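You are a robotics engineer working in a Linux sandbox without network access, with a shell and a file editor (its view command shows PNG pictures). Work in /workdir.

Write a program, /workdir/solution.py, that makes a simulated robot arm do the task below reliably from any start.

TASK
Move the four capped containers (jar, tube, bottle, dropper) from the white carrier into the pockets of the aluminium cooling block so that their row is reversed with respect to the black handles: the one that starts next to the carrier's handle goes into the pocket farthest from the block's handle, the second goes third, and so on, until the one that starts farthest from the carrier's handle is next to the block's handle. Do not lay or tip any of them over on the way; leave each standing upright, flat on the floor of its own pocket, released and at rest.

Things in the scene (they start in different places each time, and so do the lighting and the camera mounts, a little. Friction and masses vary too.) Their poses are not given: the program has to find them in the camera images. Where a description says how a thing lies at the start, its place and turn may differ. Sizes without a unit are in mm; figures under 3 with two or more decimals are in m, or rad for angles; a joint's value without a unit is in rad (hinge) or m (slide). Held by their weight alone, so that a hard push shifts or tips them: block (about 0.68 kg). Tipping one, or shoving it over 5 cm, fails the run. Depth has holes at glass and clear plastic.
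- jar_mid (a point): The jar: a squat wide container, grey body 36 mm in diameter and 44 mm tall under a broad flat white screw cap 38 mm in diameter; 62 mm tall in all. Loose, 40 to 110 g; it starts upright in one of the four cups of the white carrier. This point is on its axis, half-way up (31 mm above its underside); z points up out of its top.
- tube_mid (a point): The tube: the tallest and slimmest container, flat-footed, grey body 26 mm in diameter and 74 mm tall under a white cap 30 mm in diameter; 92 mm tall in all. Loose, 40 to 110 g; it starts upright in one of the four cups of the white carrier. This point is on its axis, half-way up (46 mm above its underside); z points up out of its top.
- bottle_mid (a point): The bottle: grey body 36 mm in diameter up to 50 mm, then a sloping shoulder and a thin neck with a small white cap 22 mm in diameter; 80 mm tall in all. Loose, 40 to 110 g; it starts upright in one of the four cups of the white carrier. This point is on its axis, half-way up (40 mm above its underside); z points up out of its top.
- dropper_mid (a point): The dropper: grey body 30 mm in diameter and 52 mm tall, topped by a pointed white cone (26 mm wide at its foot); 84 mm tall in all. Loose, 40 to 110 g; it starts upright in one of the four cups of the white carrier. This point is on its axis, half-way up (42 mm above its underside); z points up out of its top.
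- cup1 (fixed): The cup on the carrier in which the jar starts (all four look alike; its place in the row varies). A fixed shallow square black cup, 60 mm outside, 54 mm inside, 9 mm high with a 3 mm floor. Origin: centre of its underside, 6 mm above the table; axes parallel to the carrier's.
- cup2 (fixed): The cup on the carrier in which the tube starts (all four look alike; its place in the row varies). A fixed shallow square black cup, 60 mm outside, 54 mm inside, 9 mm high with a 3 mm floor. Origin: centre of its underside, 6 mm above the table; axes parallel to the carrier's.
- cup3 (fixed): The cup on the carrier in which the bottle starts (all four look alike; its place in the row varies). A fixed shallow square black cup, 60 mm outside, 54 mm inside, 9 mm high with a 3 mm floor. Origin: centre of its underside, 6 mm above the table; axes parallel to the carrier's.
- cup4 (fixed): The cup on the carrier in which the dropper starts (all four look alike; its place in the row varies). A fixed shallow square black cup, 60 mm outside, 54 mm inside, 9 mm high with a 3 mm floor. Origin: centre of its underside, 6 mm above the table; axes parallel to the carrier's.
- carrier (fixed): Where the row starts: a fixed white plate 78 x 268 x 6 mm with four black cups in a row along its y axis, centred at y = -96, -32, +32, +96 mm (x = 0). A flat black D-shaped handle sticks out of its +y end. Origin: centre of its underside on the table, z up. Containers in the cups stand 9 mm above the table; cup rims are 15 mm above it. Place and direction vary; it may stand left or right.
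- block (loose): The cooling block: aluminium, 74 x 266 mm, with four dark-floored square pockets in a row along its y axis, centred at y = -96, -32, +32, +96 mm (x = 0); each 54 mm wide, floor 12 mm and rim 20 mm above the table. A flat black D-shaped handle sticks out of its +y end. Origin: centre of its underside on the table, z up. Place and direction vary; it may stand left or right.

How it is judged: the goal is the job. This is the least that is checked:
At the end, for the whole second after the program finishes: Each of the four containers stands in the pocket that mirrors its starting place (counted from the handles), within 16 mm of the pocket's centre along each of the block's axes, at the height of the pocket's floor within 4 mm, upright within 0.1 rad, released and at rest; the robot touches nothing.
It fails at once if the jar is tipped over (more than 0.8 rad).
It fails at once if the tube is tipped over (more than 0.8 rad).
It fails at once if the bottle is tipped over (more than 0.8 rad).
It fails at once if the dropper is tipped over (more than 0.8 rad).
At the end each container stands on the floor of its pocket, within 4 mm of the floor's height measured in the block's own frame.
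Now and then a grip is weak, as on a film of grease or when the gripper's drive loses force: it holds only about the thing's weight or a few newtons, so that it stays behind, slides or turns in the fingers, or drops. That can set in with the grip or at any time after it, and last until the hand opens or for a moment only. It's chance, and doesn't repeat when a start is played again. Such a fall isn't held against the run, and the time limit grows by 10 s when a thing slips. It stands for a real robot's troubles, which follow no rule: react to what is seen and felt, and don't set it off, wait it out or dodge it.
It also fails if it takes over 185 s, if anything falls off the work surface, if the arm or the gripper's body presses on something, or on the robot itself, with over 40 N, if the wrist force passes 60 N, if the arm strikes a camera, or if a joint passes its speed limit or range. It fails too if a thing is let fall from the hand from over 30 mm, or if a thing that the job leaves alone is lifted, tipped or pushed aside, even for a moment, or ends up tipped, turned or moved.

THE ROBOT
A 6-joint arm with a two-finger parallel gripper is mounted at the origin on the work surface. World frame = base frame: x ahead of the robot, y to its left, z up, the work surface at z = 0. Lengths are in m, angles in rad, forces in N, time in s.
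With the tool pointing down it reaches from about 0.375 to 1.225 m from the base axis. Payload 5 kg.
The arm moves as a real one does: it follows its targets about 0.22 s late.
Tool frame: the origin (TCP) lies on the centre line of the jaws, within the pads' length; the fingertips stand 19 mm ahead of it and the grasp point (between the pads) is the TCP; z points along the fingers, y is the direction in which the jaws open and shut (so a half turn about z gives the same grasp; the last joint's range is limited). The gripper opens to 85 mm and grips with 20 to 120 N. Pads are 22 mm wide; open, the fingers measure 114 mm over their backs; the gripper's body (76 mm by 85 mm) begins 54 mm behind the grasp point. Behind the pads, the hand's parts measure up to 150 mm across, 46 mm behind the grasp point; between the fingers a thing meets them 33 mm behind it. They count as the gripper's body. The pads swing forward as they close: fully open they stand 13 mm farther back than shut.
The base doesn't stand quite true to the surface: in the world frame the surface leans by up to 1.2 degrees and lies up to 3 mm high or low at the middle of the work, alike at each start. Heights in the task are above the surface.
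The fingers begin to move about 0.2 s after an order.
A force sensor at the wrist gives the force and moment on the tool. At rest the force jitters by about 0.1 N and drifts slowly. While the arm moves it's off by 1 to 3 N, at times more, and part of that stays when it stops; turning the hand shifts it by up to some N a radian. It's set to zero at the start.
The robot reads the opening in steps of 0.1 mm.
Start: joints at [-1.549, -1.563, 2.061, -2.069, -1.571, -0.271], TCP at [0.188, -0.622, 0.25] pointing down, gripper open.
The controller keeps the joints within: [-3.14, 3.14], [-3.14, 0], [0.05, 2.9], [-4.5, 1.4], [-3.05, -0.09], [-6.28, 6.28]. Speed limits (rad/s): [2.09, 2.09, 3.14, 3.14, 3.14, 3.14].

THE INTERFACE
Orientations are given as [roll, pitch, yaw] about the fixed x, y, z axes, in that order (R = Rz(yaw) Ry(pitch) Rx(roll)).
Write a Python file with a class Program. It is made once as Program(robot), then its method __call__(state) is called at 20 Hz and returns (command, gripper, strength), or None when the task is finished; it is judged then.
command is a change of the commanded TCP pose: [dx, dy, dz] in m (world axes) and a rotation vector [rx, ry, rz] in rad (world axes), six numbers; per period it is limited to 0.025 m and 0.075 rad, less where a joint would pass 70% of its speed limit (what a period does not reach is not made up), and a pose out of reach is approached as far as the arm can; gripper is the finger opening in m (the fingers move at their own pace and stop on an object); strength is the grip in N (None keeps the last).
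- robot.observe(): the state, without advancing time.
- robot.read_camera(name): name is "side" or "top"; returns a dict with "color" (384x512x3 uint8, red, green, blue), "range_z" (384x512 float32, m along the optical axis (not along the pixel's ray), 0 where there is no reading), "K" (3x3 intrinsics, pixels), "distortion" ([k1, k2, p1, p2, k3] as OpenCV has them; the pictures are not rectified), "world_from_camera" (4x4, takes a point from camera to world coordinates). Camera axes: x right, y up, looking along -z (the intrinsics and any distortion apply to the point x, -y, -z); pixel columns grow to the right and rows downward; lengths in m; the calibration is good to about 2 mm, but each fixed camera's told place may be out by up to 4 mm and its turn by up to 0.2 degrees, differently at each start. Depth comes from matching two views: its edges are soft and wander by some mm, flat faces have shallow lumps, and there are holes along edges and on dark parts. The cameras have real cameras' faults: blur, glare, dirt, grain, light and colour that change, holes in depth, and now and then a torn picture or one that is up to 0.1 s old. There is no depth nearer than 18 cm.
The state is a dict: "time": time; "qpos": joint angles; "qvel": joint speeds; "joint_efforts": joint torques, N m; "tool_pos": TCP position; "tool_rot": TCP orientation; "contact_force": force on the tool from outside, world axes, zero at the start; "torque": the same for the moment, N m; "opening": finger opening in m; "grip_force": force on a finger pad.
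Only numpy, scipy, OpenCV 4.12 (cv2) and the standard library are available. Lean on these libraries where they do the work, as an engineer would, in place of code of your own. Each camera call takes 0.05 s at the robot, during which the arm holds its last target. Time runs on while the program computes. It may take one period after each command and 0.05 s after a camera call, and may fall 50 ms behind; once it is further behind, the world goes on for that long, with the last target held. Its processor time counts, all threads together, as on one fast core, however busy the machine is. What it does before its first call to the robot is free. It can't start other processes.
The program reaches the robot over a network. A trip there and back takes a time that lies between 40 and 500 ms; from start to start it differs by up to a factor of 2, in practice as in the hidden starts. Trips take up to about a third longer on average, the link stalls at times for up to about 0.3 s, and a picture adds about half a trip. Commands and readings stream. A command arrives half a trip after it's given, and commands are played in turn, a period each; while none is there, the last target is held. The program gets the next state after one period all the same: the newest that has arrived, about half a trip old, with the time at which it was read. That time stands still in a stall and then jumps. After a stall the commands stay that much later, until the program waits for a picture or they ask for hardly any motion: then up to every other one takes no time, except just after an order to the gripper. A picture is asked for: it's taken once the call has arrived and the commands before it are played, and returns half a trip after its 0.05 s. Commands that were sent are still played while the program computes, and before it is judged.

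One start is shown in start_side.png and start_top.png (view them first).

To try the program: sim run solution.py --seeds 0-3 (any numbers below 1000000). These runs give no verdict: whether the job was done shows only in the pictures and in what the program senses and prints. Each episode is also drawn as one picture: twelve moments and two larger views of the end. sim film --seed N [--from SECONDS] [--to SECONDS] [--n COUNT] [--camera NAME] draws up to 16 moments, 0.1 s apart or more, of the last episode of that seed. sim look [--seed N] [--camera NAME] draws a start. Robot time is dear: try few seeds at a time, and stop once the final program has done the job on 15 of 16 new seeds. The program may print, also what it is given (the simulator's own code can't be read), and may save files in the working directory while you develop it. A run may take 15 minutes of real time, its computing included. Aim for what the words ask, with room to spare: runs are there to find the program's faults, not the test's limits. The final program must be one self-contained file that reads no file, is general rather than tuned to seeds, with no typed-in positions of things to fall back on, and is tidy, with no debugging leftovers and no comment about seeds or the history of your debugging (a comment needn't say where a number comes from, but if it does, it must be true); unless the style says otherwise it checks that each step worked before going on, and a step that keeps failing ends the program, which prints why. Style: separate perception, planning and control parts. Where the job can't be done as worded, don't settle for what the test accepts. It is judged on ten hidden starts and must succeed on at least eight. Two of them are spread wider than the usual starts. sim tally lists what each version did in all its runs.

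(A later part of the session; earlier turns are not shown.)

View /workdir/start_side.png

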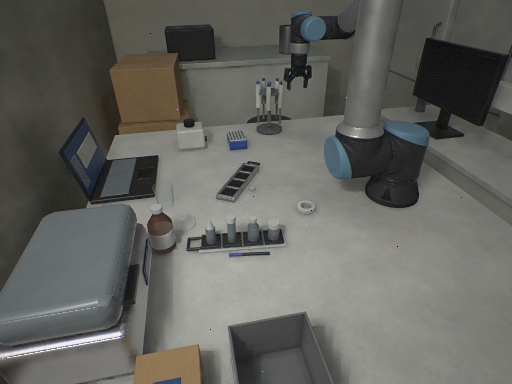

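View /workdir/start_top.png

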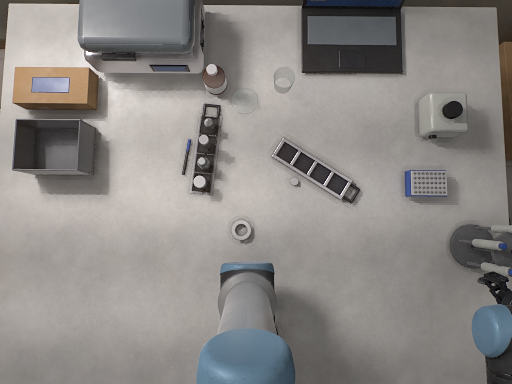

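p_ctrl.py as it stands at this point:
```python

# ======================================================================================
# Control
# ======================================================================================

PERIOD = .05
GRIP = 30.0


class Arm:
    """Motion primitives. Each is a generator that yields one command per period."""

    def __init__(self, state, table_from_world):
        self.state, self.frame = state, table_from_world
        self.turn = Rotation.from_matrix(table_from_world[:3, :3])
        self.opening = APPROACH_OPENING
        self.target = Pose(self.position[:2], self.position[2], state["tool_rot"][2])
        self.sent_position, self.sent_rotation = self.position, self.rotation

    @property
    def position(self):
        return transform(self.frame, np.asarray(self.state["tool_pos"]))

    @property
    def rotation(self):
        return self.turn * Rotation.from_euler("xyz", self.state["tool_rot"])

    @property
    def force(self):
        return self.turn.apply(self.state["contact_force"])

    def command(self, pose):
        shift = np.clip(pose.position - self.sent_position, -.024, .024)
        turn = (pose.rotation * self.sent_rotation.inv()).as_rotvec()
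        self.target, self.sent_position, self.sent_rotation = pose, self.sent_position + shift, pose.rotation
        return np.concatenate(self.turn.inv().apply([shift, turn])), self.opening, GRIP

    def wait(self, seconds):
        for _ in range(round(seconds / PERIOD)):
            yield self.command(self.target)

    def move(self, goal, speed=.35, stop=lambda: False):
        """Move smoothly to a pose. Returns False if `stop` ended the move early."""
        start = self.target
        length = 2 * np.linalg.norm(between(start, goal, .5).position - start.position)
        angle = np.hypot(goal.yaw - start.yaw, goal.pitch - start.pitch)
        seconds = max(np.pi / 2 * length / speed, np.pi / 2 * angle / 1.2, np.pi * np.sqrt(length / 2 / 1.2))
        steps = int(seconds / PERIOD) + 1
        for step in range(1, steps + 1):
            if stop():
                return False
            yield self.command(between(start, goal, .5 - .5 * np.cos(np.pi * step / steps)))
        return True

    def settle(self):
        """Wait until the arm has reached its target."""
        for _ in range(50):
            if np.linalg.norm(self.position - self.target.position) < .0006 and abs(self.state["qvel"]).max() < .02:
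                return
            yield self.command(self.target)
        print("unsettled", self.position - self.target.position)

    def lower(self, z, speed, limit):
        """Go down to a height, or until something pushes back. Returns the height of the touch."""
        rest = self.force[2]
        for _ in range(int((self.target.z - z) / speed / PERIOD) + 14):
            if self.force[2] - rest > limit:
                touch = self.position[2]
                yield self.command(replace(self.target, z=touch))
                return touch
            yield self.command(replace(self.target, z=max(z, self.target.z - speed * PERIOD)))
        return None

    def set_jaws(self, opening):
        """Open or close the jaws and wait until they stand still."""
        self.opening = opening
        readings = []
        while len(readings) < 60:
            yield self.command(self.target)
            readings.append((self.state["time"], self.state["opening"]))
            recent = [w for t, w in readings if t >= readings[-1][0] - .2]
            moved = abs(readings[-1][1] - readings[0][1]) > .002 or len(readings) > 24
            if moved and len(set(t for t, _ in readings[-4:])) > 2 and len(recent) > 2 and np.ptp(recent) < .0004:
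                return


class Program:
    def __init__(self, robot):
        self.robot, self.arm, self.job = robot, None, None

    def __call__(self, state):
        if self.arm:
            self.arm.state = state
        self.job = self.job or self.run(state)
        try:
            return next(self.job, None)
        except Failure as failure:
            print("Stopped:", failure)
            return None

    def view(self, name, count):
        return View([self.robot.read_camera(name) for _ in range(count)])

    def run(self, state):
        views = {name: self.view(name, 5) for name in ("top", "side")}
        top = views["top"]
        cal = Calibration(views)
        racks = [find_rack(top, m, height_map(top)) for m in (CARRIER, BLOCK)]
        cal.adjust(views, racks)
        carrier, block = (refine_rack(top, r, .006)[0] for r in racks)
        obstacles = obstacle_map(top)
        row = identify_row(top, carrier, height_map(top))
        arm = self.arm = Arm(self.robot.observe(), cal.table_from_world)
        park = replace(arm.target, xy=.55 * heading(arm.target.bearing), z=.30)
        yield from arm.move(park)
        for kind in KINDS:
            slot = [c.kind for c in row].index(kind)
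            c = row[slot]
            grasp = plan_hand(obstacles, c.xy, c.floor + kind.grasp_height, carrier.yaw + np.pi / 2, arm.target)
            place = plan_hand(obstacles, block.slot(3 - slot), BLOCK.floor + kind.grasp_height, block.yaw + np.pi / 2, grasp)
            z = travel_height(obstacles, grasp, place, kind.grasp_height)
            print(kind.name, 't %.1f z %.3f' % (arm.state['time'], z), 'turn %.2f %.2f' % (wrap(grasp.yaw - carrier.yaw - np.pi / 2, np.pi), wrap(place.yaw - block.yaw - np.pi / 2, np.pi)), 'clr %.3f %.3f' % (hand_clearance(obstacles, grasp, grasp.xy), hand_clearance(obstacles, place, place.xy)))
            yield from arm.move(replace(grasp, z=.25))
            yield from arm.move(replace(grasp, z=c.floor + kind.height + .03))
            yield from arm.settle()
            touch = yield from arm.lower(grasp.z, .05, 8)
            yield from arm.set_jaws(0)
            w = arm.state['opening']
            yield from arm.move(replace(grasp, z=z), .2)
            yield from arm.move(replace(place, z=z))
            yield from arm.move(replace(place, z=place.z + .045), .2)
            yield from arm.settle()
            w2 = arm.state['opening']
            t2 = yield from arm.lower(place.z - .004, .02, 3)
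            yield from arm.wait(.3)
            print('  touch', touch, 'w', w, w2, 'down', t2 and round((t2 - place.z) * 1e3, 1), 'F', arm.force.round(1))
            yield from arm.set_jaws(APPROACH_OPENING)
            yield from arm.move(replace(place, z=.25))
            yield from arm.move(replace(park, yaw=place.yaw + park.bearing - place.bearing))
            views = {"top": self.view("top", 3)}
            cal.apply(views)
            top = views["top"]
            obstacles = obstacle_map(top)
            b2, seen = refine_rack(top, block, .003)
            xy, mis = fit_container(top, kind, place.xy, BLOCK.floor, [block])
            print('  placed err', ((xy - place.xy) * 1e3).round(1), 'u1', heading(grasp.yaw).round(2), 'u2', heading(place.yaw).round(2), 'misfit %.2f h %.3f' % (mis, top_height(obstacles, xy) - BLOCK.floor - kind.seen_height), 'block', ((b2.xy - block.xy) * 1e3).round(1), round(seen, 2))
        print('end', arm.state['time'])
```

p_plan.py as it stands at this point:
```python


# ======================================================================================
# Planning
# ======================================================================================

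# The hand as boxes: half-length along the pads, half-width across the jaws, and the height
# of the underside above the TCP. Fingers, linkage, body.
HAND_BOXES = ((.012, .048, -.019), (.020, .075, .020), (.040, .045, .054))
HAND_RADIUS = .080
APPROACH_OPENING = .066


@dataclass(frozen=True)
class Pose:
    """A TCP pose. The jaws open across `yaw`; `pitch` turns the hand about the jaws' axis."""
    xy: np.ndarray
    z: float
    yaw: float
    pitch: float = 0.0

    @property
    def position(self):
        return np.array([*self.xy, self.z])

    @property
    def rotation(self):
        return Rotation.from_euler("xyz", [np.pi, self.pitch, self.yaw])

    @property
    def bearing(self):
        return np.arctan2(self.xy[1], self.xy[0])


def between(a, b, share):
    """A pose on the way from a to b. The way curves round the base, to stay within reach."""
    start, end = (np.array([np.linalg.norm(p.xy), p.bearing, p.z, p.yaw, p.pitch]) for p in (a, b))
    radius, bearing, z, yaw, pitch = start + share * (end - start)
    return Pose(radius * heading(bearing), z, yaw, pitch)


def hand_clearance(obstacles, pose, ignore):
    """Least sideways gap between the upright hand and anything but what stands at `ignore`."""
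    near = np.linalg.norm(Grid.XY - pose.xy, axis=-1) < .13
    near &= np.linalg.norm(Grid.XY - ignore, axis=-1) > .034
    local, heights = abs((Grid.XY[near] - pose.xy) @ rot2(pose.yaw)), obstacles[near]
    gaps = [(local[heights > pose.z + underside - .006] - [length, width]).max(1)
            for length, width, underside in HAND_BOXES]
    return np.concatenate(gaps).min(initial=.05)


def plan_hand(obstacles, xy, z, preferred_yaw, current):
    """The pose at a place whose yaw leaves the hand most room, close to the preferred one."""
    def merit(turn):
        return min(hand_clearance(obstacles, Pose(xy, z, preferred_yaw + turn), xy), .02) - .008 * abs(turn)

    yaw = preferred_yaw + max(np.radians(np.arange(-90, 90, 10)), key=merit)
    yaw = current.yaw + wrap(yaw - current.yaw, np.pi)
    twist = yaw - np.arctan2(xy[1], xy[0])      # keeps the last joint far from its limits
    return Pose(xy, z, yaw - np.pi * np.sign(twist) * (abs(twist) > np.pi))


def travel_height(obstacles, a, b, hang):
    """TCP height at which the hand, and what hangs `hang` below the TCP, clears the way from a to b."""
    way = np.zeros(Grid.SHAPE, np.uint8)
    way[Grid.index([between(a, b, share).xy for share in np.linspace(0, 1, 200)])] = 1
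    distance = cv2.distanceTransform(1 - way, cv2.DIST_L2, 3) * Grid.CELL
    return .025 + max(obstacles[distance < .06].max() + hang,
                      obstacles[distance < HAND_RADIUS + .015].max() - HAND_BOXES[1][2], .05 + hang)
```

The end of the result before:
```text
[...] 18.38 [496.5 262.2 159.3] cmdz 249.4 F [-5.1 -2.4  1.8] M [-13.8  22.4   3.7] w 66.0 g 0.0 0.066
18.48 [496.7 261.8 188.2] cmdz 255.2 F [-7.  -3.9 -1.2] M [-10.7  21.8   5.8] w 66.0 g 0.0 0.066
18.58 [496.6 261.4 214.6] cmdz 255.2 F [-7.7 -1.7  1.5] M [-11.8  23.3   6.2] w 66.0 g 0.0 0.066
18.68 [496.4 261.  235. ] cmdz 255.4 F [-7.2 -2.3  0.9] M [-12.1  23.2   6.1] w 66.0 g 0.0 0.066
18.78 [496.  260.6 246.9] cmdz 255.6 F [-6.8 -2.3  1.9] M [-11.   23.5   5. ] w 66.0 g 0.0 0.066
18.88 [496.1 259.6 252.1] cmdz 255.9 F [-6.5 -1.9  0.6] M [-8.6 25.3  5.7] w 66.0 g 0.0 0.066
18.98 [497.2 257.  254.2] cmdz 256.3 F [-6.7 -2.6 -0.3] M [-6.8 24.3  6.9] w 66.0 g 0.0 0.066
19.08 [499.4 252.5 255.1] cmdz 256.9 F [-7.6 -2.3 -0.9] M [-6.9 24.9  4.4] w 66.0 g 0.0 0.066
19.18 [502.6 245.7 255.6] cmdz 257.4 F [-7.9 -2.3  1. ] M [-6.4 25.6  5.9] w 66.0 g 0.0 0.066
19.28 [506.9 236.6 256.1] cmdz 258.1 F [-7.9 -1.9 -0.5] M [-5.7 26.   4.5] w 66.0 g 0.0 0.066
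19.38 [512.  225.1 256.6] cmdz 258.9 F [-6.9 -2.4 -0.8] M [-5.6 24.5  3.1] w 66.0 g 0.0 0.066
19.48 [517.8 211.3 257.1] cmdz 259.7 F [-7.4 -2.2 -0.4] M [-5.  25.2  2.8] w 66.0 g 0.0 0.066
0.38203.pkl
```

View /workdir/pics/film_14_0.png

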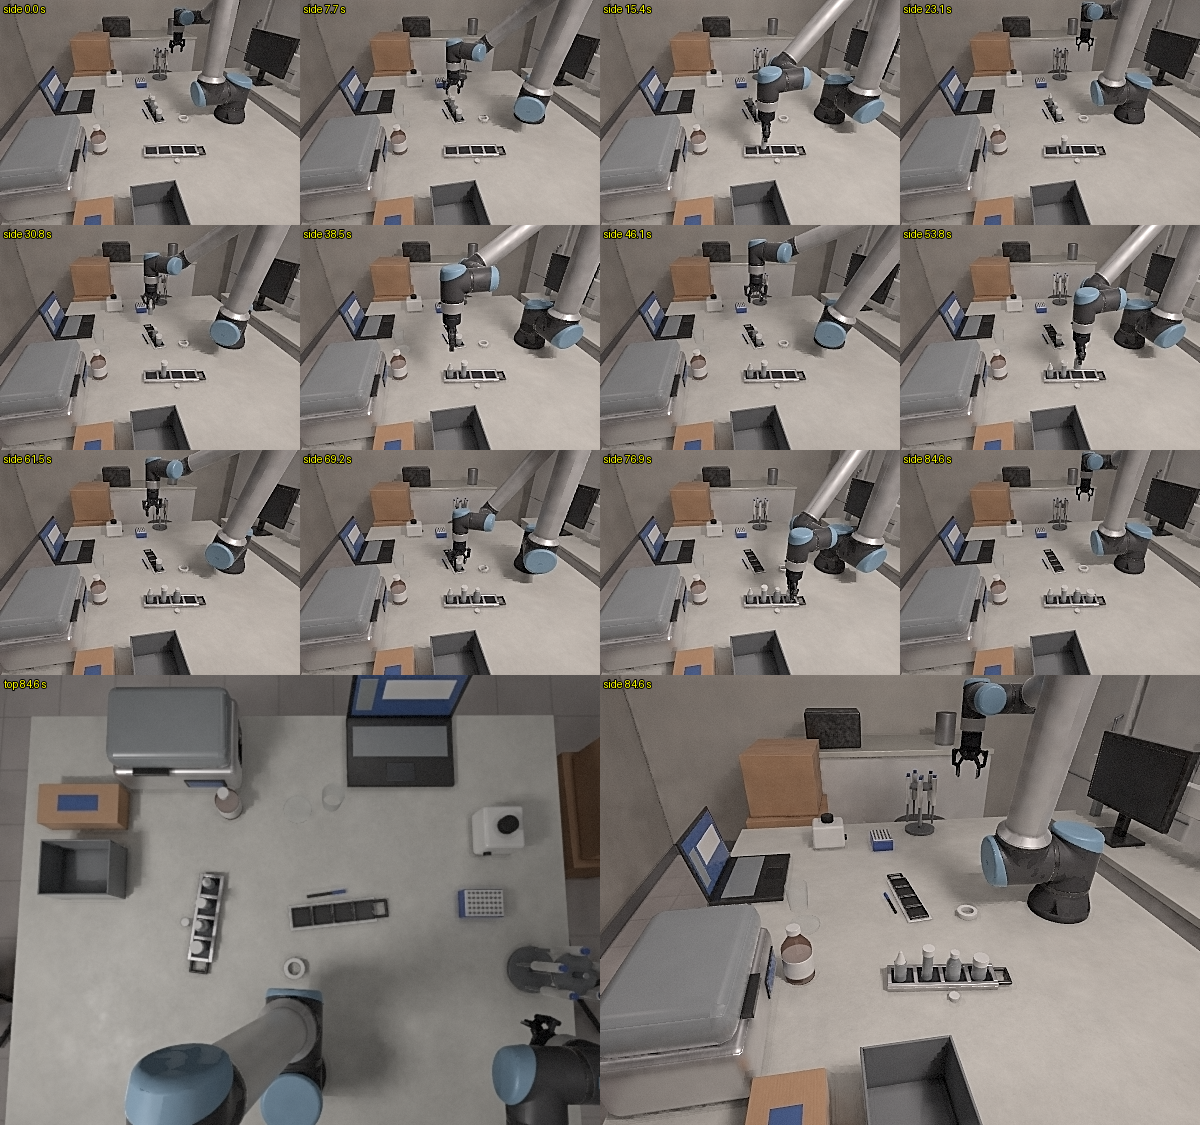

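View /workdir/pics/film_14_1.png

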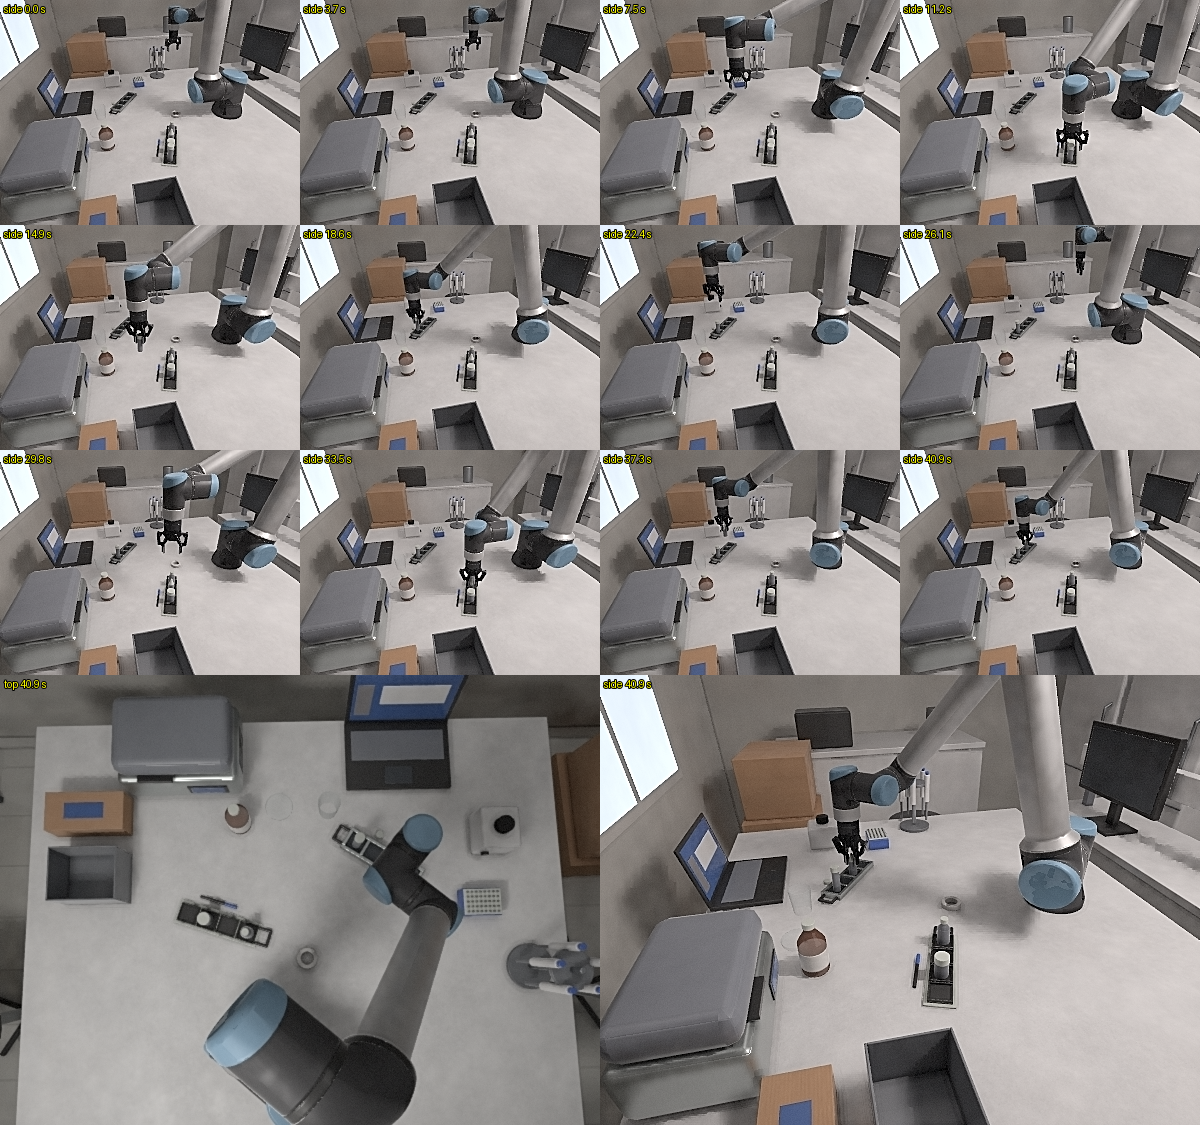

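```bash
cd /workdir; python3 - <<'E'
s=open('p_ctrl.py').read()
s=s.replace("GRIP = 30.0","GRIP = 20.0")
a=s.index("            yield from arm.move(replace(grasp, z=z), .2)")
s=s[:a]+'''            f0=arm.force[2]; z0=arm.position[2]; out=[]
            for i in range(44):
                if arm.force[2]-f0>42: break
                yield arm.command(replace(arm.target,z=arm.target.z-.00013))
                if i%4==0: out.append((round((z0-arm.position[2])*1e3,1),round(arm.force[2]-f0)))
            print('w',w,str(out).replace('np.float64',''))
            yield arm.command(replace(arm.target,z=arm.position[2]+.0005))
            yield from arm.wait(.6)
            for d in (0,.0004,.0008,.0012,.0016,.002):
                arm.opening=w+d
                yield from arm.wait(.6)
                print('   ',d,round(arm.state['opening']*1e3,1),round(arm.state['grip_force'],1))
            return
'''
open('x_ctrl.py','w').write(s)
E
cat p_head.py p_perc.py p_plan.py x_ctrl.py p_log.py > exp.py; time sim run exp.py --seeds 1-4
```

```text
seed 1: ran (20.57 s, 1.38 s of it while the program computed)
  peaks (forces smoothed over 0.04 s; joint_speed as a share of its limit): {'wrist_N': 40.04, 'joint_speed': 0.31}
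  printed:
    tube t 4.3 z 0.197 turn 0.00 0.00 clr 0.035 0.050
    w 0.028287999999999997 [((-0.0), 0), ((-0.0), 0), ((0.1), 5), ((0.3), 10), ((0.5), 17), ((0.7), 20), ((0.9), 24), ((1.1), 28), ((1.4), 32), ((1.5), 37), ((2.0), 38)]
        0 28.4 13.9
        0.0004 28.7 4.6
        0.0008 29.1 0.0
        0.0012 29.5 0.0
        0.0016 29.8 0.0
        0.002 30.3 0.0
    log logs/0.36690.pkl
seed 2: ran (17.75 s, 1.42 s of it while the program computed)
  peaks (forces smoothed over 0.04 s; joint_speed as a share of its limit): {'wrist_N': 42.42, 'joint_speed': 0.29}
  printed:
    tube t 4.0 z 0.223 turn -0.00 0.00 clr 0.044 0.050
    w 0.028183999999999997 [((0.0), 0), ((0.0), 0), ((0.2), 5), ((0.3), 11), ((0.5), 16), ((0.6), 22), ((0.7), 28), ((0.9), 30), ((1.1), 37), ((1.4), 35), ((1.8), 39)]
        0 28.3 14.9
        0.0004 28.6 6.7
        0.0008 29.0 1.7
        0.0012 29.4 0.0
        0.0016 29.7 0.0
        0.002 30.2 0.0
    log logs/0.37657.pkl
seed 3: ran (19.09 s, 1.38 s of it while the program computed)
  peaks (forces smoothed over 0.04 s; joint_speed as a share of its limit): {'wrist_N': 45.1, 'joint_speed': 0.31}
  printed:
    tube t 4.2 z 0.195 turn 0.00 0.00 clr 0.041 0.050
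    w 0.028287999999999997 [((0.0), 0), ((0.1), 1), ((0.1), 7), ((0.3), 14), ((0.4), 22), ((0.5), 31), ((0.8), 33), ((1.0), 34), ((1.1), 43)]
        0 28.4 16.4
        0.0004 28.7 6.9
        0.0008 29.1 1.4
        0.0012 29.5 0.0
        0.0016 29.8 0.0
        0.002 30.3 0.0
    log logs/0.38982.pkl
seed 4: ran (17.72 s, 1.33 s of it while the program computed)
  peaks (forces smoothed over 0.04 s; joint_speed as a share of its limit): {'wrist_N': 41.32, 'joint_speed': 0.3}
  printed:
    tube t 3.7 z 0.194 turn 0.00 0.00 clr 0.033 0.050
    w 0.028079999999999997 [((0.0), 0), ((0.0), 1), ((0.2), 5), ((0.3), 12), ((0.5), 18), ((0.6), 25), ((0.9), 29), ((1.1), 33), ((1.2), 40), ((1.8), 36), ((2.3), 38)]
        0 28.2 14.8
        0.0004 28.5 6.8
        0.0008 28.9 0.9
        0.0012 29.3 0.0
        0.0016 29.6 0.0
        0.002 30.1 0.0
    log logs/0.36753.pkl
seed 1 drawn, picture: /workdir/pics/film_18_1.png
seed 2 drawn, picture: /workdir/pics/film_18_2.png
seed 3 drawn, picture: /workdir/pics/film_18_3.png
seed 4 drawn, picture: /workdir/pics/film_18_4.png
4 run

real	0m17.227s
user	0m0.022s
sys	0m0.004s
```

```bash
cd /workdir; cat >> p_perc.py <<'E'


def floor_at(xy, racks):
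    """Height of what a container at this place would stand on."""
    for rack in racks:
        local = rack.to_local(xy)
        if np.all(abs(local) < rack.model.half_size):
            return rack.model.floor
    return 0.0


def find_standing(view, heights, kind, near, racks):
    """The container, if it stands upright close to a place."""
    floor = floor_at(near, racks)
    xy, misfit = fit_container(view, kind, near, floor, racks)
    height = top_height(heights, xy) - floor
    print("   look", kind.name, ((xy - near) * 1e3).round(1), "misfit %.2f dh %.0f" % (misfit, (height - kind.seen_height) * 1e3)) #DBG
    if misfit < .5 and np.linalg.norm(xy - near) < .022 and abs(height - kind.seen_height) < .018:
        return Container(kind, xy, floor)
    return None


class Scene:
    """What the cameras have shown of the table, the racks and the containers."""

    def __init__(self, views):
        top = views["top"]
        self.calibration = Calibration(views)
        racks = [find_rack(top, model, height_map(top)) for model in (CARRIER, BLOCK)]
        self.calibration.adjust(views, racks)
        self.carrier, self.block = (refine_rack(top, rack, reach=.006)[0] for rack in racks)
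        self.row = identify_row(top, self.carrier, height_map(top))
        self.containers = {container.kind: container for container in self.row}
        self.obstacles = obstacle_map(top)
        self.background = height_map(top)
        self.background[np.all(abs(self.carrier.to_local(Grid.XY)) < CARRIER.half_size, axis=-1)] = CARRIER.rim
        self.background = cv2.dilate(self.background, np.ones((3, 3), np.uint8))

    def update(self, top):
        """Find the block and every container again, first where each is expected."""
        self.calibration.apply({"top": top})
        heights, self.obstacles = height_map(top), obstacle_map(top)
        block, seen = refine_rack(top, self.block, reach=.009)
        if seen > .5:
            self.block = block
        racks = [self.carrier, self.block]
        found = {kind: find_standing(top, heights, kind, container.xy, racks)
                 for kind, container in self.containers.items()}
        for kind in KINDS:
            if found[kind] is None:
                found[kind] = self.search(top, heights, kind, [c for c in found.values() if c])
        self.containers = found

    def search(self, top, heights, kind, others):
        """Look for a stray container among the things that were not on the table at first."""
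        new = (heights - self.background > .012) & (heights < .13)
        for other in others:
            new &= np.linalg.norm(Grid.XY - other.xy, axis=-1) > .03
        labels, count = ndimage.label(ndimage.binary_opening(new, np.ones((3, 3))))
        for label in np.argsort(-np.bincount(labels.ravel())[1:])[:3] + 1:
            cells = labels == label
            peak = cells & (heights > heights[cells].max() - .015)
            print("   blob", cells.sum(), Grid.XY[cells].mean(0).round(3), heights[cells].max()) #DBG
            container = find_standing(top, heights, kind, Grid.XY[peak].mean(0), [self.carrier, self.block])
            if container:
                return container
        raise Failure(f"the {kind.name} is not found")


class HandEye:
    """Learns the sideways offset between camera and arm from where containers end up.

    The jaws centre a container across the pads but not along them. So an offset e shows
    after a transfer as (I - b a^T) e, a and b being the pads' directions at pick and place.
    """

    def __init__(self):
        self.covariance = .004 ** 2 * np.eye(2)

    def correction(self, error, pick_yaw, place_yaw):
        effect = np.eye(2) - np.outer(heading(place_yaw), heading(pick_yaw))
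        gain = self.covariance @ effect.T @ np.linalg.inv(effect @ self.covariance @ effect.T + .0018 ** 2 * np.eye(2))
        self.covariance = (np.eye(2) - gain @ effect) @ self.covariance
        return gain @ error
E
cat >> p_plan.py <<'E'

def pocket_of(scene, kind):
    """The centre of the pocket that mirrors a container's starting cup."""
    cup = [container.kind for container in scene.row].index(kind)
    return scene.block.slot(3 - cup)


def is_placed(scene, kind):
    offset = (scene.containers[kind].xy - pocket_of(scene, kind)) @ rot2(scene.block.yaw)
    return abs(offset).max() < min(INNER_HALF - kind.grey[0][1], .011)


def next_container(scene):
    """The next one to move. Slim ones go first: they leave most room while the hand-eye offset is unknown."""
    return next((scene.containers[kind] for kind in KINDS if not is_placed(scene, kind)), None)


def plan_transfer(scene, container, current):
    """Poses for pick and place, with the jaws across the rows, and the TCP height for the way between."""
    kind = container.kind
    source = min(scene.carrier, scene.block, key=lambda rack: np.linalg.norm(rack.xy - container.xy))
    pick = plan_hand(scene.obstacles, container.xy, container.floor + kind.grasp_height,
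                     source.yaw + np.pi / 2, current)
    place = plan_hand(scene.obstacles, pocket_of(scene, kind), BLOCK.floor + kind.grasp_height,
                      scene.block.yaw + np.pi / 2, pick)
    return pick, place, travel_height(scene.obstacles, pick, place, kind.height + FINGERTIP)

E
sed -i 's/^HAND_RADIUS = .080/HAND_RADIUS = .080\nFINGERTIP = .019/; s/return .025 + max(obstacles\[distance < .06\]/return .012 + max(obstacles[distance < .05]/; s/, .05 + hang)/, BLOCK.rim + hang)/' p_plan.py
cat > p_ctrl.py <<'E'

# ======================================================================================
# Control
# ======================================================================================

PERIOD = .05
GRIP = 20.0     # holds a container well, yet lets it slide before the wrist is overloaded


class Arm:
    """Motion primitives. Each is a generator that yields one command per period."""

    def __init__(self, state, table_from_world):
        self.state, self.frame = state, table_from_world.copy()
        self.turn = Rotation.from_matrix(table_from_world[:3, :3])
        self.opening = APPROACH_OPENING
        self.target = Pose(self.position[:2], self.position[2], state["tool_rot"][2])
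        self.sent_position, self.sent_rotation = self.position, self.rotation

    @property
    def position(self):
        return transform(self.frame, np.asarray(self.state["tool_pos"]))

    @property
    def rotation(self):
        return self.turn * Rotation.from_euler("xyz", self.state["tool_rot"])

    @property
    def force(self):
        return self.turn.apply(self.state["contact_force"])

    def shift_frame(self, offset):
        """Take note that the cameras see the TCP `offset` away from where it was thought to be."""
        self.frame[:2, 3] += offset
        self.sent_position = self.sent_position + [*offset, 0]
        self.target = replace(self.target, xy=self.target.xy + offset)

    def command(self, pose):
        shift = pose.position - self.sent_position
        shift *= .024 / max(np.linalg.norm(shift), .024)
        turn = (pose.rotation * self.sent_rotation.inv()).as_rotvec()
        self.target, self.sent_position, self.sent_rotation = pose, self.sent_position + shift, pose.rotation
        return np.concatenate(self.turn.inv().apply([shift, turn])), self.opening, GRIP

    def wait(self, seconds):
        for _ in range(round(seconds / PERIOD)):
            yield self.command(self.target)

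    def move(self, goal, speed=.4, stop=lambda: False):
        """Move smoothly to a pose. Returns False if `stop` ended the move early."""
        start = self.target
        length = 2 * np.linalg.norm(between(start, goal, .5).position - start.position)
        angle = np.hypot(goal.yaw - start.yaw, goal.pitch - start.pitch)
        seconds = max(np.pi / 2 * length / speed, np.pi / 2 * angle / 1.2, np.pi * np.sqrt(length / 2 / 1.2))
        steps = int(seconds / PERIOD) + 1
        for step in range(1, steps + 1):
            if stop():
                return False
            yield self.command(between(start, goal, .5 - .5 * np.cos(np.pi * step / steps)))
        return True

    def settle(self):
        """Wait until the arm has reached its target; make up for motion that it has dropped."""
        for _ in range(3):
            for _ in range(40):
                if np.linalg.norm(self.position - self.target.position) < .001 and abs(self.state["qvel"]).max() < .03:
                    return
                yield self.command(self.target)
            print("unsettled", self.position - self.target.position) #DBG
            if np.linalg.norm(self.position - self.target.position) > .05:
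                break
            self.sent_position = self.position
        raise Failure("the arm does not reach its target")

    def lower(self, z, speed, limit, stop=lambda: False):
        """Go down to a height, or until something pushes back. Returns the height of the touch.

        `speed` is a function of the height still to go. The target never runs more than
        half a second ahead of the arm, which bounds the force if the link stalls.
        """
        rest = self.force[2]
        for _ in range(400):
            if self.force[2] - rest > limit:
                touch = self.position[2]
                yield self.command(replace(self.target, z=touch))
                return touch
            if self.position[2] < z + .0006 or stop():
                return None
            pace = speed(self.target.z - z)
            height = max(z, self.target.z - pace * PERIOD, min(self.target.z, self.position[2] - .5 * pace))
            yield self.command(replace(self.target, z=height))
        raise Failure("the arm does not come down")

    def set_jaws(self, opening):
        """Open or close the jaws and wait until they stand still."""
        self.opening = opening
        started, first = self.state["time"], self.state["opening"]
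        since, width = started, first
        for _ in range(80):
            yield self.command(self.target)
            now = self.state["time"]
            if abs(self.state["opening"] - width) > .0004:
                since, width = now, self.state["opening"]
            if now - since > .2 and (abs(width - first) > .002 or now - started > 1.2):
                return


class Program:
    """Look, move one container, look again, until all four are seen in their pockets."""
    TRIES = 4

    def __init__(self, robot):
        self.robot = robot
        self.arm = self.scene = self.park = None
        self.job = self.run()

    def __call__(self, state):
        if self.arm:
            self.arm.state = state
        try:
            return next(self.job, None)
        except Failure as failure:
            print("Stopped:", failure)
            return None

    def view(self, name, count):
        return View([self.robot.read_camera(name) for _ in range(count)])

    def run(self):
        self.scene = scene = Scene({name: self.view(name, 5) for name in ("top", "side")})
        self.arm = arm = Arm(self.robot.observe(), scene.calibration.table_from_world)
        self.park = replace(arm.target, xy=.85 * arm.target.xy, z=.30)
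        hand_eye, tries = HandEye(), dict.fromkeys(KINDS, 0)
        yield from arm.move(self.park)
        while container := next_container(scene):
            kind = container.kind
            tries[kind] += 1
            if tries[kind] > self.TRIES:
                raise Failure(f"the {kind.name} is not in its pocket after {self.TRIES} tries")
            pick, place, height = plan_transfer(scene, container, arm.target)
            print(kind.name, 't %.1f z %.3f' % (arm.state['time'], height), 'turn %.2f %.2f' % (wrap(pick.yaw - scene.carrier.yaw - np.pi / 2, np.pi), wrap(place.yaw - scene.block.yaw - np.pi / 2, np.pi)), 'clr %.3f %.3f' % (hand_clearance(scene.obstacles, pick, pick.xy), hand_clearance(scene.obstacles, place, place.xy))) #DBG
            clean = yield from self.transfer(container, pick, place, height)
            yield from self.withdraw()
            if not clean: self.view("side", 2) #DBG
            scene.update(self.view("top", 3))
            error = scene.containers[kind].xy - place.xy
            if clean and np.linalg.norm(error) < .016:
                arm.shift_frame(hand_eye.correction(error, pick.yaw, place.yaw))
                print("   e", (arm.frame - scene.calibration.table_from_world)[:2, 3].round(4) * 1e3) #DBG
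        print("All four containers are seen in their pockets.")

    def withdraw(self):
        """Go straight up, then out of the top camera's sight."""
        arm = self.arm
        yield from arm.move(replace(arm.target, z=max(arm.target.z, .25)))
        yield from arm.move(replace(self.park, yaw=arm.target.yaw + self.park.bearing - arm.target.bearing))

    def transfer(self, container, pick, place, height):
        """Move a standing container. Returns whether all went as planned."""
        arm, kind = self.arm, container.kind
        yield from arm.move(replace(pick, z=.25))
        yield from arm.move(replace(pick, z=container.floor + kind.height + FINGERTIP + .012))
        yield from arm.settle()
        if (yield from arm.lower(pick.z, lambda _: .04, 6)):
            print(f"The hand touched something on its way to the {kind.name}.")
            return False
        yield from arm.set_jaws(0)
        width = arm.state["opening"]

        def lost():
            return arm.state["opening"] < .012

        hover = replace(place, z=BLOCK.floor + kind.height + FINGERTIP + .004)
        held = ((yield from arm.move(replace(pick, z=height), .2, lost))
                and (yield from arm.move(replace(place, z=height), .35, lost))
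                and (yield from arm.move(hover, .2, lost)))
        touch = None
        if held:
            self.scene.containers[kind] = Container(kind, place.xy, BLOCK.floor)
            yield from arm.settle()
            touch = yield from arm.lower(place.z - .003, lambda left: .02 if left > .008 else .004, 3, lost)
            yield from arm.wait(.2)
        clean = touch is not None and abs(touch - place.z) < .004 and abs(arm.state["opening"] - width) < .002
        print('   t %.1f w %.1f %.1f held' % (arm.state['time'], width * 1e3, arm.state['opening'] * 1e3), held, 'touch', touch and round((touch - place.z) * 1e3, 1), '' if clean else 'UNCLEAN') #DBG
        if not lost():
            yield from arm.set_jaws(APPROACH_OPENING)
        else:
            yield from arm.move(replace(arm.target, z=max(arm.target.z, .2)))
            arm.opening = APPROACH_OPENING
        return clean
E
cat p_head.py p_perc.py p_plan.py p_ctrl.py p_log.py > dev.py; time sim run dev.py --seeds 1-6
```

```text
seed 1: ran (90.51 s, 1.77 s of it while the program computed)
  peaks (forces smoothed over 0.04 s; joint_speed as a share of its limit): {'wrist_N': 13.13, 'joint_speed': 0.35}
  printed:
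    tube t 4.2 z 0.227 turn 0.00 0.00 clr 0.035 0.050
       t 21.0 w 28.3 28.3 held True touch 1.2 
       look bottle [-0. -0.] misfit 0.13 dh 1
       look dropper [ 0. -0.] misfit 0.22 dh -2
       look jar [-0. -0.] misfit 0.10 dh 3
       look tube [-0.7 -2.4] misfit 0.11 dh 0
       e [-0.1 -0.3]
    dropper t 25.6 z 0.218 turn 0.00 0.00 clr 0.030 0.050
       t 42.9 w 28.0 28.0 held True touch 1.4 
       look bottle [0. 0.] misfit 0.13 dh 1
       look dropper [-3.7  2.7] misfit 0.21 dh -2
       look jar [-0. -0.] misfit 0.10 dh 2
       look tube [-0.  0.] misfit 0.12 dh -4
       e [-1.7  0.9]
    bottle t 47.0 z 0.197 turn 0.00 0.00 clr 0.050 0.036
       t 63.5 w 34.8 34.8 held True touch 1.3 
       look bottle [-1.1  0.1] misfit 0.22 dh -2
       look dropper [ 0. -0.] misfit 0.18 dh -0
       look jar [0. 0.] misfit 0.10 dh 1
       look tube [ 0. -0.] misfit 0.12 dh -4
       e [-2.  1.]
    jar t 67.3 z 0.194 turn 0.00 0.00 clr 0.022 0.028
       t 84.2 w 36.4 36.4 held True touch 1.4 
       look bottle [ 0. -0.] misfit 0.21 dh 1
       look dropper [ 0. -0.] misfit 0.18 dh 2
       look jar [-1.1  1.9] misfit 0.15 dh 1
       look tube [-0.  0.] misfit 0.12 dh -2
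       e [-2.2  1.4]
    All four containers are seen in their pockets.
    log logs/0.36690.pkl
seed 2: ran (89.86 s, 1.95 s of it while the program computed)
  peaks (forces smoothed over 0.04 s; joint_speed as a share of its limit): {'wrist_N': 13.62, 'joint_speed': 0.33}
  printed:
    tube t 4.0 z 0.253 turn -0.00 0.00 clr 0.044 0.050
       t 19.8 w 28.2 28.2 held True touch 0.1 
       look tube [2.  8.3] misfit 0.17 dh 4
       look dropper [ 0. -0.] misfit 0.13 dh 0
       look jar [-0.1  0. ] misfit 0.08 dh -2
       look bottle [0.1 0. ] misfit 0.10 dh 1
       e [4.5 2.4]
    dropper t 25.9 z 0.192 turn 0.00 0.00 clr 0.028 0.036
       t 42.1 w 28.1 28.1 held True touch 0.1 
       look tube [-0.   0.2] misfit 0.21 dh -0
       look dropper [0.7 2.5] misfit 0.20 dh 1
       look jar [0. 0.] misfit 0.08 dh -1
       look bottle [ 0. -0.] misfit 0.10 dh -1
       e [5.2 2.9]
    bottle t 47.9 z 0.198 turn 0.00 0.00 clr 0.040 0.035
       t 63.1 w 34.9 34.9 held True touch -0.2 
       look tube [-0.1  0. ] misfit 0.21 dh 2
       look dropper [-0.1 -0. ] misfit 0.22 dh 1
       look jar [-0. -0.] misfit 0.08 dh -1
       look bottle [0.9 2.2] misfit 0.17 dh -2
       e [5.7 3.3]
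    jar t 68.5 z 0.182 turn -0.00 0.00 clr 0.050 0.033
       t 82.3 w 36.4 36.3 held True touch 3.8 
       look tube [-0.1  0.1] misfit 0.21 dh -0
       look dropper [ 0.  -0.1] misfit 0.21 dh 1
       look jar [1.2 2.8] misfit 0.10 dh 2
       look bottle [ 0.2 -0. ] misfit 0.17 dh -5
       e [6.2 3.7]
    All four containers are seen in their pockets.
    log logs/0.37657.pkl
seed 3: ran (85.79 s, 1.88 s of it while the program computed)
  peaks (forces smoothed over 0.04 s; joint_speed as a share of its limit): {'wrist_N': 19.22, 'joint_speed': 0.35}
  printed:
    tube t 4.2 z 0.225 turn 0.00 0.00 clr 0.041 0.050
       t 20.0 w 28.3 28.3 held True touch -0.9 
       look bottle [-0. -0.] misfit 0.15 dh 4
       look tube [-0.2 -1.4] misfit 0.13 dh 2
       look dropper [-0.1 -0. ] misfit 0.14 dh -0
       look jar [ 0. -0.] misfit 0.05 dh 2
       e [ 0.  -0.9]
    dropper t 23.7 z 0.194 turn 0.00 -0.00 clr 0.029 0.028
       t 39.9 w 28.0 28.0 held True touch -0.7 
       look bottle [-0.  0.] misfit 0.15 dh 4
       look tube [ 0. -0.] misfit 0.13 dh 2
       look dropper [1.  1.3] misfit 0.17 dh 3
       look jar [-0.  0.] misfit 0.05 dh -2
       e [ 0.2 -0.2]
    bottle t 43.7 z 0.201 turn 0.00 0.00 clr 0.050 0.035
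       t 60.5 w 34.8 34.8 held True touch -0.9 
       look bottle [ 0.8 -0.7] misfit 0.16 dh 1
       look tube [ 0. -0.] misfit 0.13 dh 2
       look dropper [-0.  0.] misfit 0.16 dh 1
       look jar [0. 0.] misfit 0.05 dh 1
       e [ 0.6 -0.4]
    jar t 64.2 z 0.169 turn 0.00 0.00 clr 0.035 0.024
       t 79.5 w 36.4 36.4 held True touch -0.7 
       look bottle [ 0. -0.] misfit 0.16 dh -1
       look tube [-0. -0.] misfit 0.13 dh -1
       look dropper [-0. -0.] misfit 0.16 dh 0
       look jar [ 0.4 -0.2] misfit 0.11 dh 1
       e [ 0.7 -0.4]
    All four containers are seen in their pockets.
    log logs/0.38982.pkl
seed 4: ran (97.63 s, 2.02 s of it while the program computed)
  peaks (forces smoothed over 0.04 s; joint_speed as a share of its limit): {'wrist_N': 19.55, 'joint_speed': 0.39}
  printed:
    tube t 3.8 z 0.224 turn 0.00 0.00 clr 0.033 0.050
       t 18.4 w 28.1 28.1 held True touch -0.2 
       look jar [0.  0.1] misfit 0.13 dh -2
       look tube [-0.4  3. ] misfit 0.10 dh 3
       look bottle [0.2 0.2] misfit 0.15 dh 1
       look dropper [-0.2  0.2] misfit 0.12 dh 7
       e [-1.   1.7]
    dropper t 23.7 z 0.201 turn 0.00 0.00 clr 0.041 0.050
       t 31.4 w 28.1 9.7 held False touch None UNCLEAN
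       look jar [0. 0.] misfit 0.13 dh -2
       look tube [ 0.  -0.1] misfit 0.11 dh 4
       look bottle [0.1 0. ] misfit 0.15 dh 0
       look dropper [-2.  -2.1] misfit 0.14 dh 5
    dropper t 34.8 z 0.199 turn 0.00 0.00 clr 0.042 0.050
       t 49.9 w 28.1 28.1 held True touch 0.2 
       look jar [ 0. -0.] misfit 0.13 dh -2
       look tube [-0.  0.] misfit 0.11 dh 3
       look bottle [-0.1 -0. ] misfit 0.15 dh -1
       look dropper [-1.9 -1.2] misfit 0.11 dh 4
       e [-1.5  1. ]
    bottle t 55.2 z 0.197 turn 0.00 0.00 clr 0.050 0.032
       t 70.0 w 35.0 35.0 held True touch 0.1 
       look jar [-0.1  0. ] misfit 0.13 dh -2
       look tube [ 0.1 -0. ] misfit 0.10 dh 5
       look bottle [-1.4  1.4] misfit 0.14 dh -2
       look dropper [ 0. -0.] misfit 0.10 dh -4
       e [-2.5  1.5]
    jar t 75.2 z 0.200 turn 0.00 0.00 clr 0.050 0.018
       t 90.3 w 36.3 36.3 held True touch 2.2 
       look jar [-1.6  1.2] misfit 0.07 dh 4
       look tube [ 0.  -0.2] misfit 0.10 dh 2
       look bottle [ 0. -0.] misfit 0.13 dh 1
       look dropper [ 0. -0.] misfit 0.10 dh -6
       e [-3.4  1.8]
    All four containers are seen in their pockets.
    log logs/0.36753.pkl
seed 5: ran (90.28 s, 1.8 s of it while the program computed)
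  peaks (forces smoothed over 0.04 s; joint_speed as a share of its limit): {'wrist_N': 15.92, 'joint_speed': 0.47}
  printed:
    tube t 4.0 z 0.253 turn 0.00 -0.17 clr 0.037 0.022
       t 20.1 w 28.2 28.2 held True touch 0.4 
       look jar [-0.2 -0.2] misfit 0.17 dh -1
       look tube [1.  1.9] misfit 0.07 dh -1
       look dropper [-0.1  0.1] misfit 0.13 dh -0
       look bottle [0. 0.] misfit 0.08 dh -2
       e [0.3 2.2]
    dropper t 24.8 z 0.221 turn 0.00 0.00 clr 0.039 0.034
       t 41.5 w 28.0 28.0 held True touch 0.7 
       look jar [-0.  0.] misfit 0.14 dh -0
       look tube [-0.  0.] misfit 0.07 dh -2
       look dropper [-1.6 -1.4] misfit 0.12 dh -2
       look bottle [-0.1 -0. ] misfit 0.08 dh 1
       e [-0.3  1.6]
    bottle t 46.1 z 0.214 turn 0.00 0.00 clr 0.050 0.023
       t 62.9 w 35.0 35.0 held True touch 1.0 
       look jar [-0. -0.] misfit 0.14 dh -2
       look tube [ 0.1 -0. ] misfit 0.07 dh -0
       look dropper [0. 0.] misfit 0.13 dh 2
       look bottle [-0.5 -0.3] misfit 0.17 dh -1
       e [-0.4  1.5]
    jar t 67.2 z 0.223 turn 0.00 -0.70 clr 0.050 0.002
       t 83.3 w 36.4 36.4 held True touch 0.2 
       look jar [-0.1 -0.2] misfit 0.07 dh -1
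       look tube [-0.  -0.1] misfit 0.08 dh -3
       look dropper [-0.  0.] misfit 0.13 dh 1
       look bottle [-0. -0.] misfit 0.17 dh -2
       e [-0.3  1.5]
    All four containers are seen in their pockets.
    log logs/0.37586.pkl
seed 6: ran (95.52 s, 1.83 s of it while the program computed)
  peaks (forces smoothed over 0.04 s; joint_speed as a share of its limit): {'wrist_N': 19.52, 'joint_speed': 0.54}
  printed:
    tube t 4.7 z 0.253 turn 0.00 0.00 clr 0.026 0.045
       t 19.7 w 28.2 28.2 held True touch 0.7 
       look bottle [-0.   0.1] misfit 0.11 dh -1
       look dropper [0.  0.2] misfit 0.20 dh 2
       look tube [-0.2  3.3] misfit 0.07 dh 3
       look jar [0. 0.] misfit 0.08 dh 0
       e [-0.7  2. ]
    dropper t 25.9 z 0.245 turn 0.00 0.00 clr 0.039 0.030
       t 42.8 w 28.0 28.0 held True touch 0.7 
       look bottle [-0. -0.] misfit 0.11 dh -2
       look dropper [0.1 0.4] misfit 0.12 dh -1
       look tube [-0.2 -0.2] misfit 0.06 dh 2
       look jar [ 0. -0.] misfit 0.08 dh -1
       e [-0.7  2.1]
    bottle t 48.6 z 0.196 turn 0.00 0.00 clr 0.050 0.040
       t 64.3 w 34.8 34.9 held True touch 0.7 
       look bottle [0.9 1. ] misfit 0.14 dh 1
       look dropper [0.2 0.1] misfit 0.11 dh -0
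       look tube [-0.  -0.1] misfit 0.06 dh 2
       look jar [ 0. -0.] misfit 0.08 dh -1
       e [-0.4  2.2]
    jar t 69.7 z 0.223 turn 0.00 0.00 clr 0.050 0.017
       t 86.7 w 36.4 36.4 held True touch 0.8 
       look bottle [-0.1 -0.1] misfit 0.14 dh -1
       look dropper [0. 0.] misfit 0.12 dh -1
       look tube [-0.1 -0. ] misfit 0.07 dh 0
       look jar [1.4 1.6] misfit 0.12 dh -1
       e [-0.1  2.5]
    All four containers are seen in their pockets.
    log logs/0.40390.pkl
seed 1 drawn, picture: /workdir/pics/film_24_1.png
seed 2 drawn, picture: /workdir/pics/film_24_2.png
seed 3 drawn, picture: /workdir/pics/film_24_3.png
seed 4 drawn, picture: /workdir/pics/film_24_4.png
seed 5 drawn, picture: /workdir/pics/film_24_5.png
seed 6 drawn, picture: /workdir/pics/film_24_6.png
6 run

real	2m51.543s
user	0m0.027s
sys	0m0.008s
```

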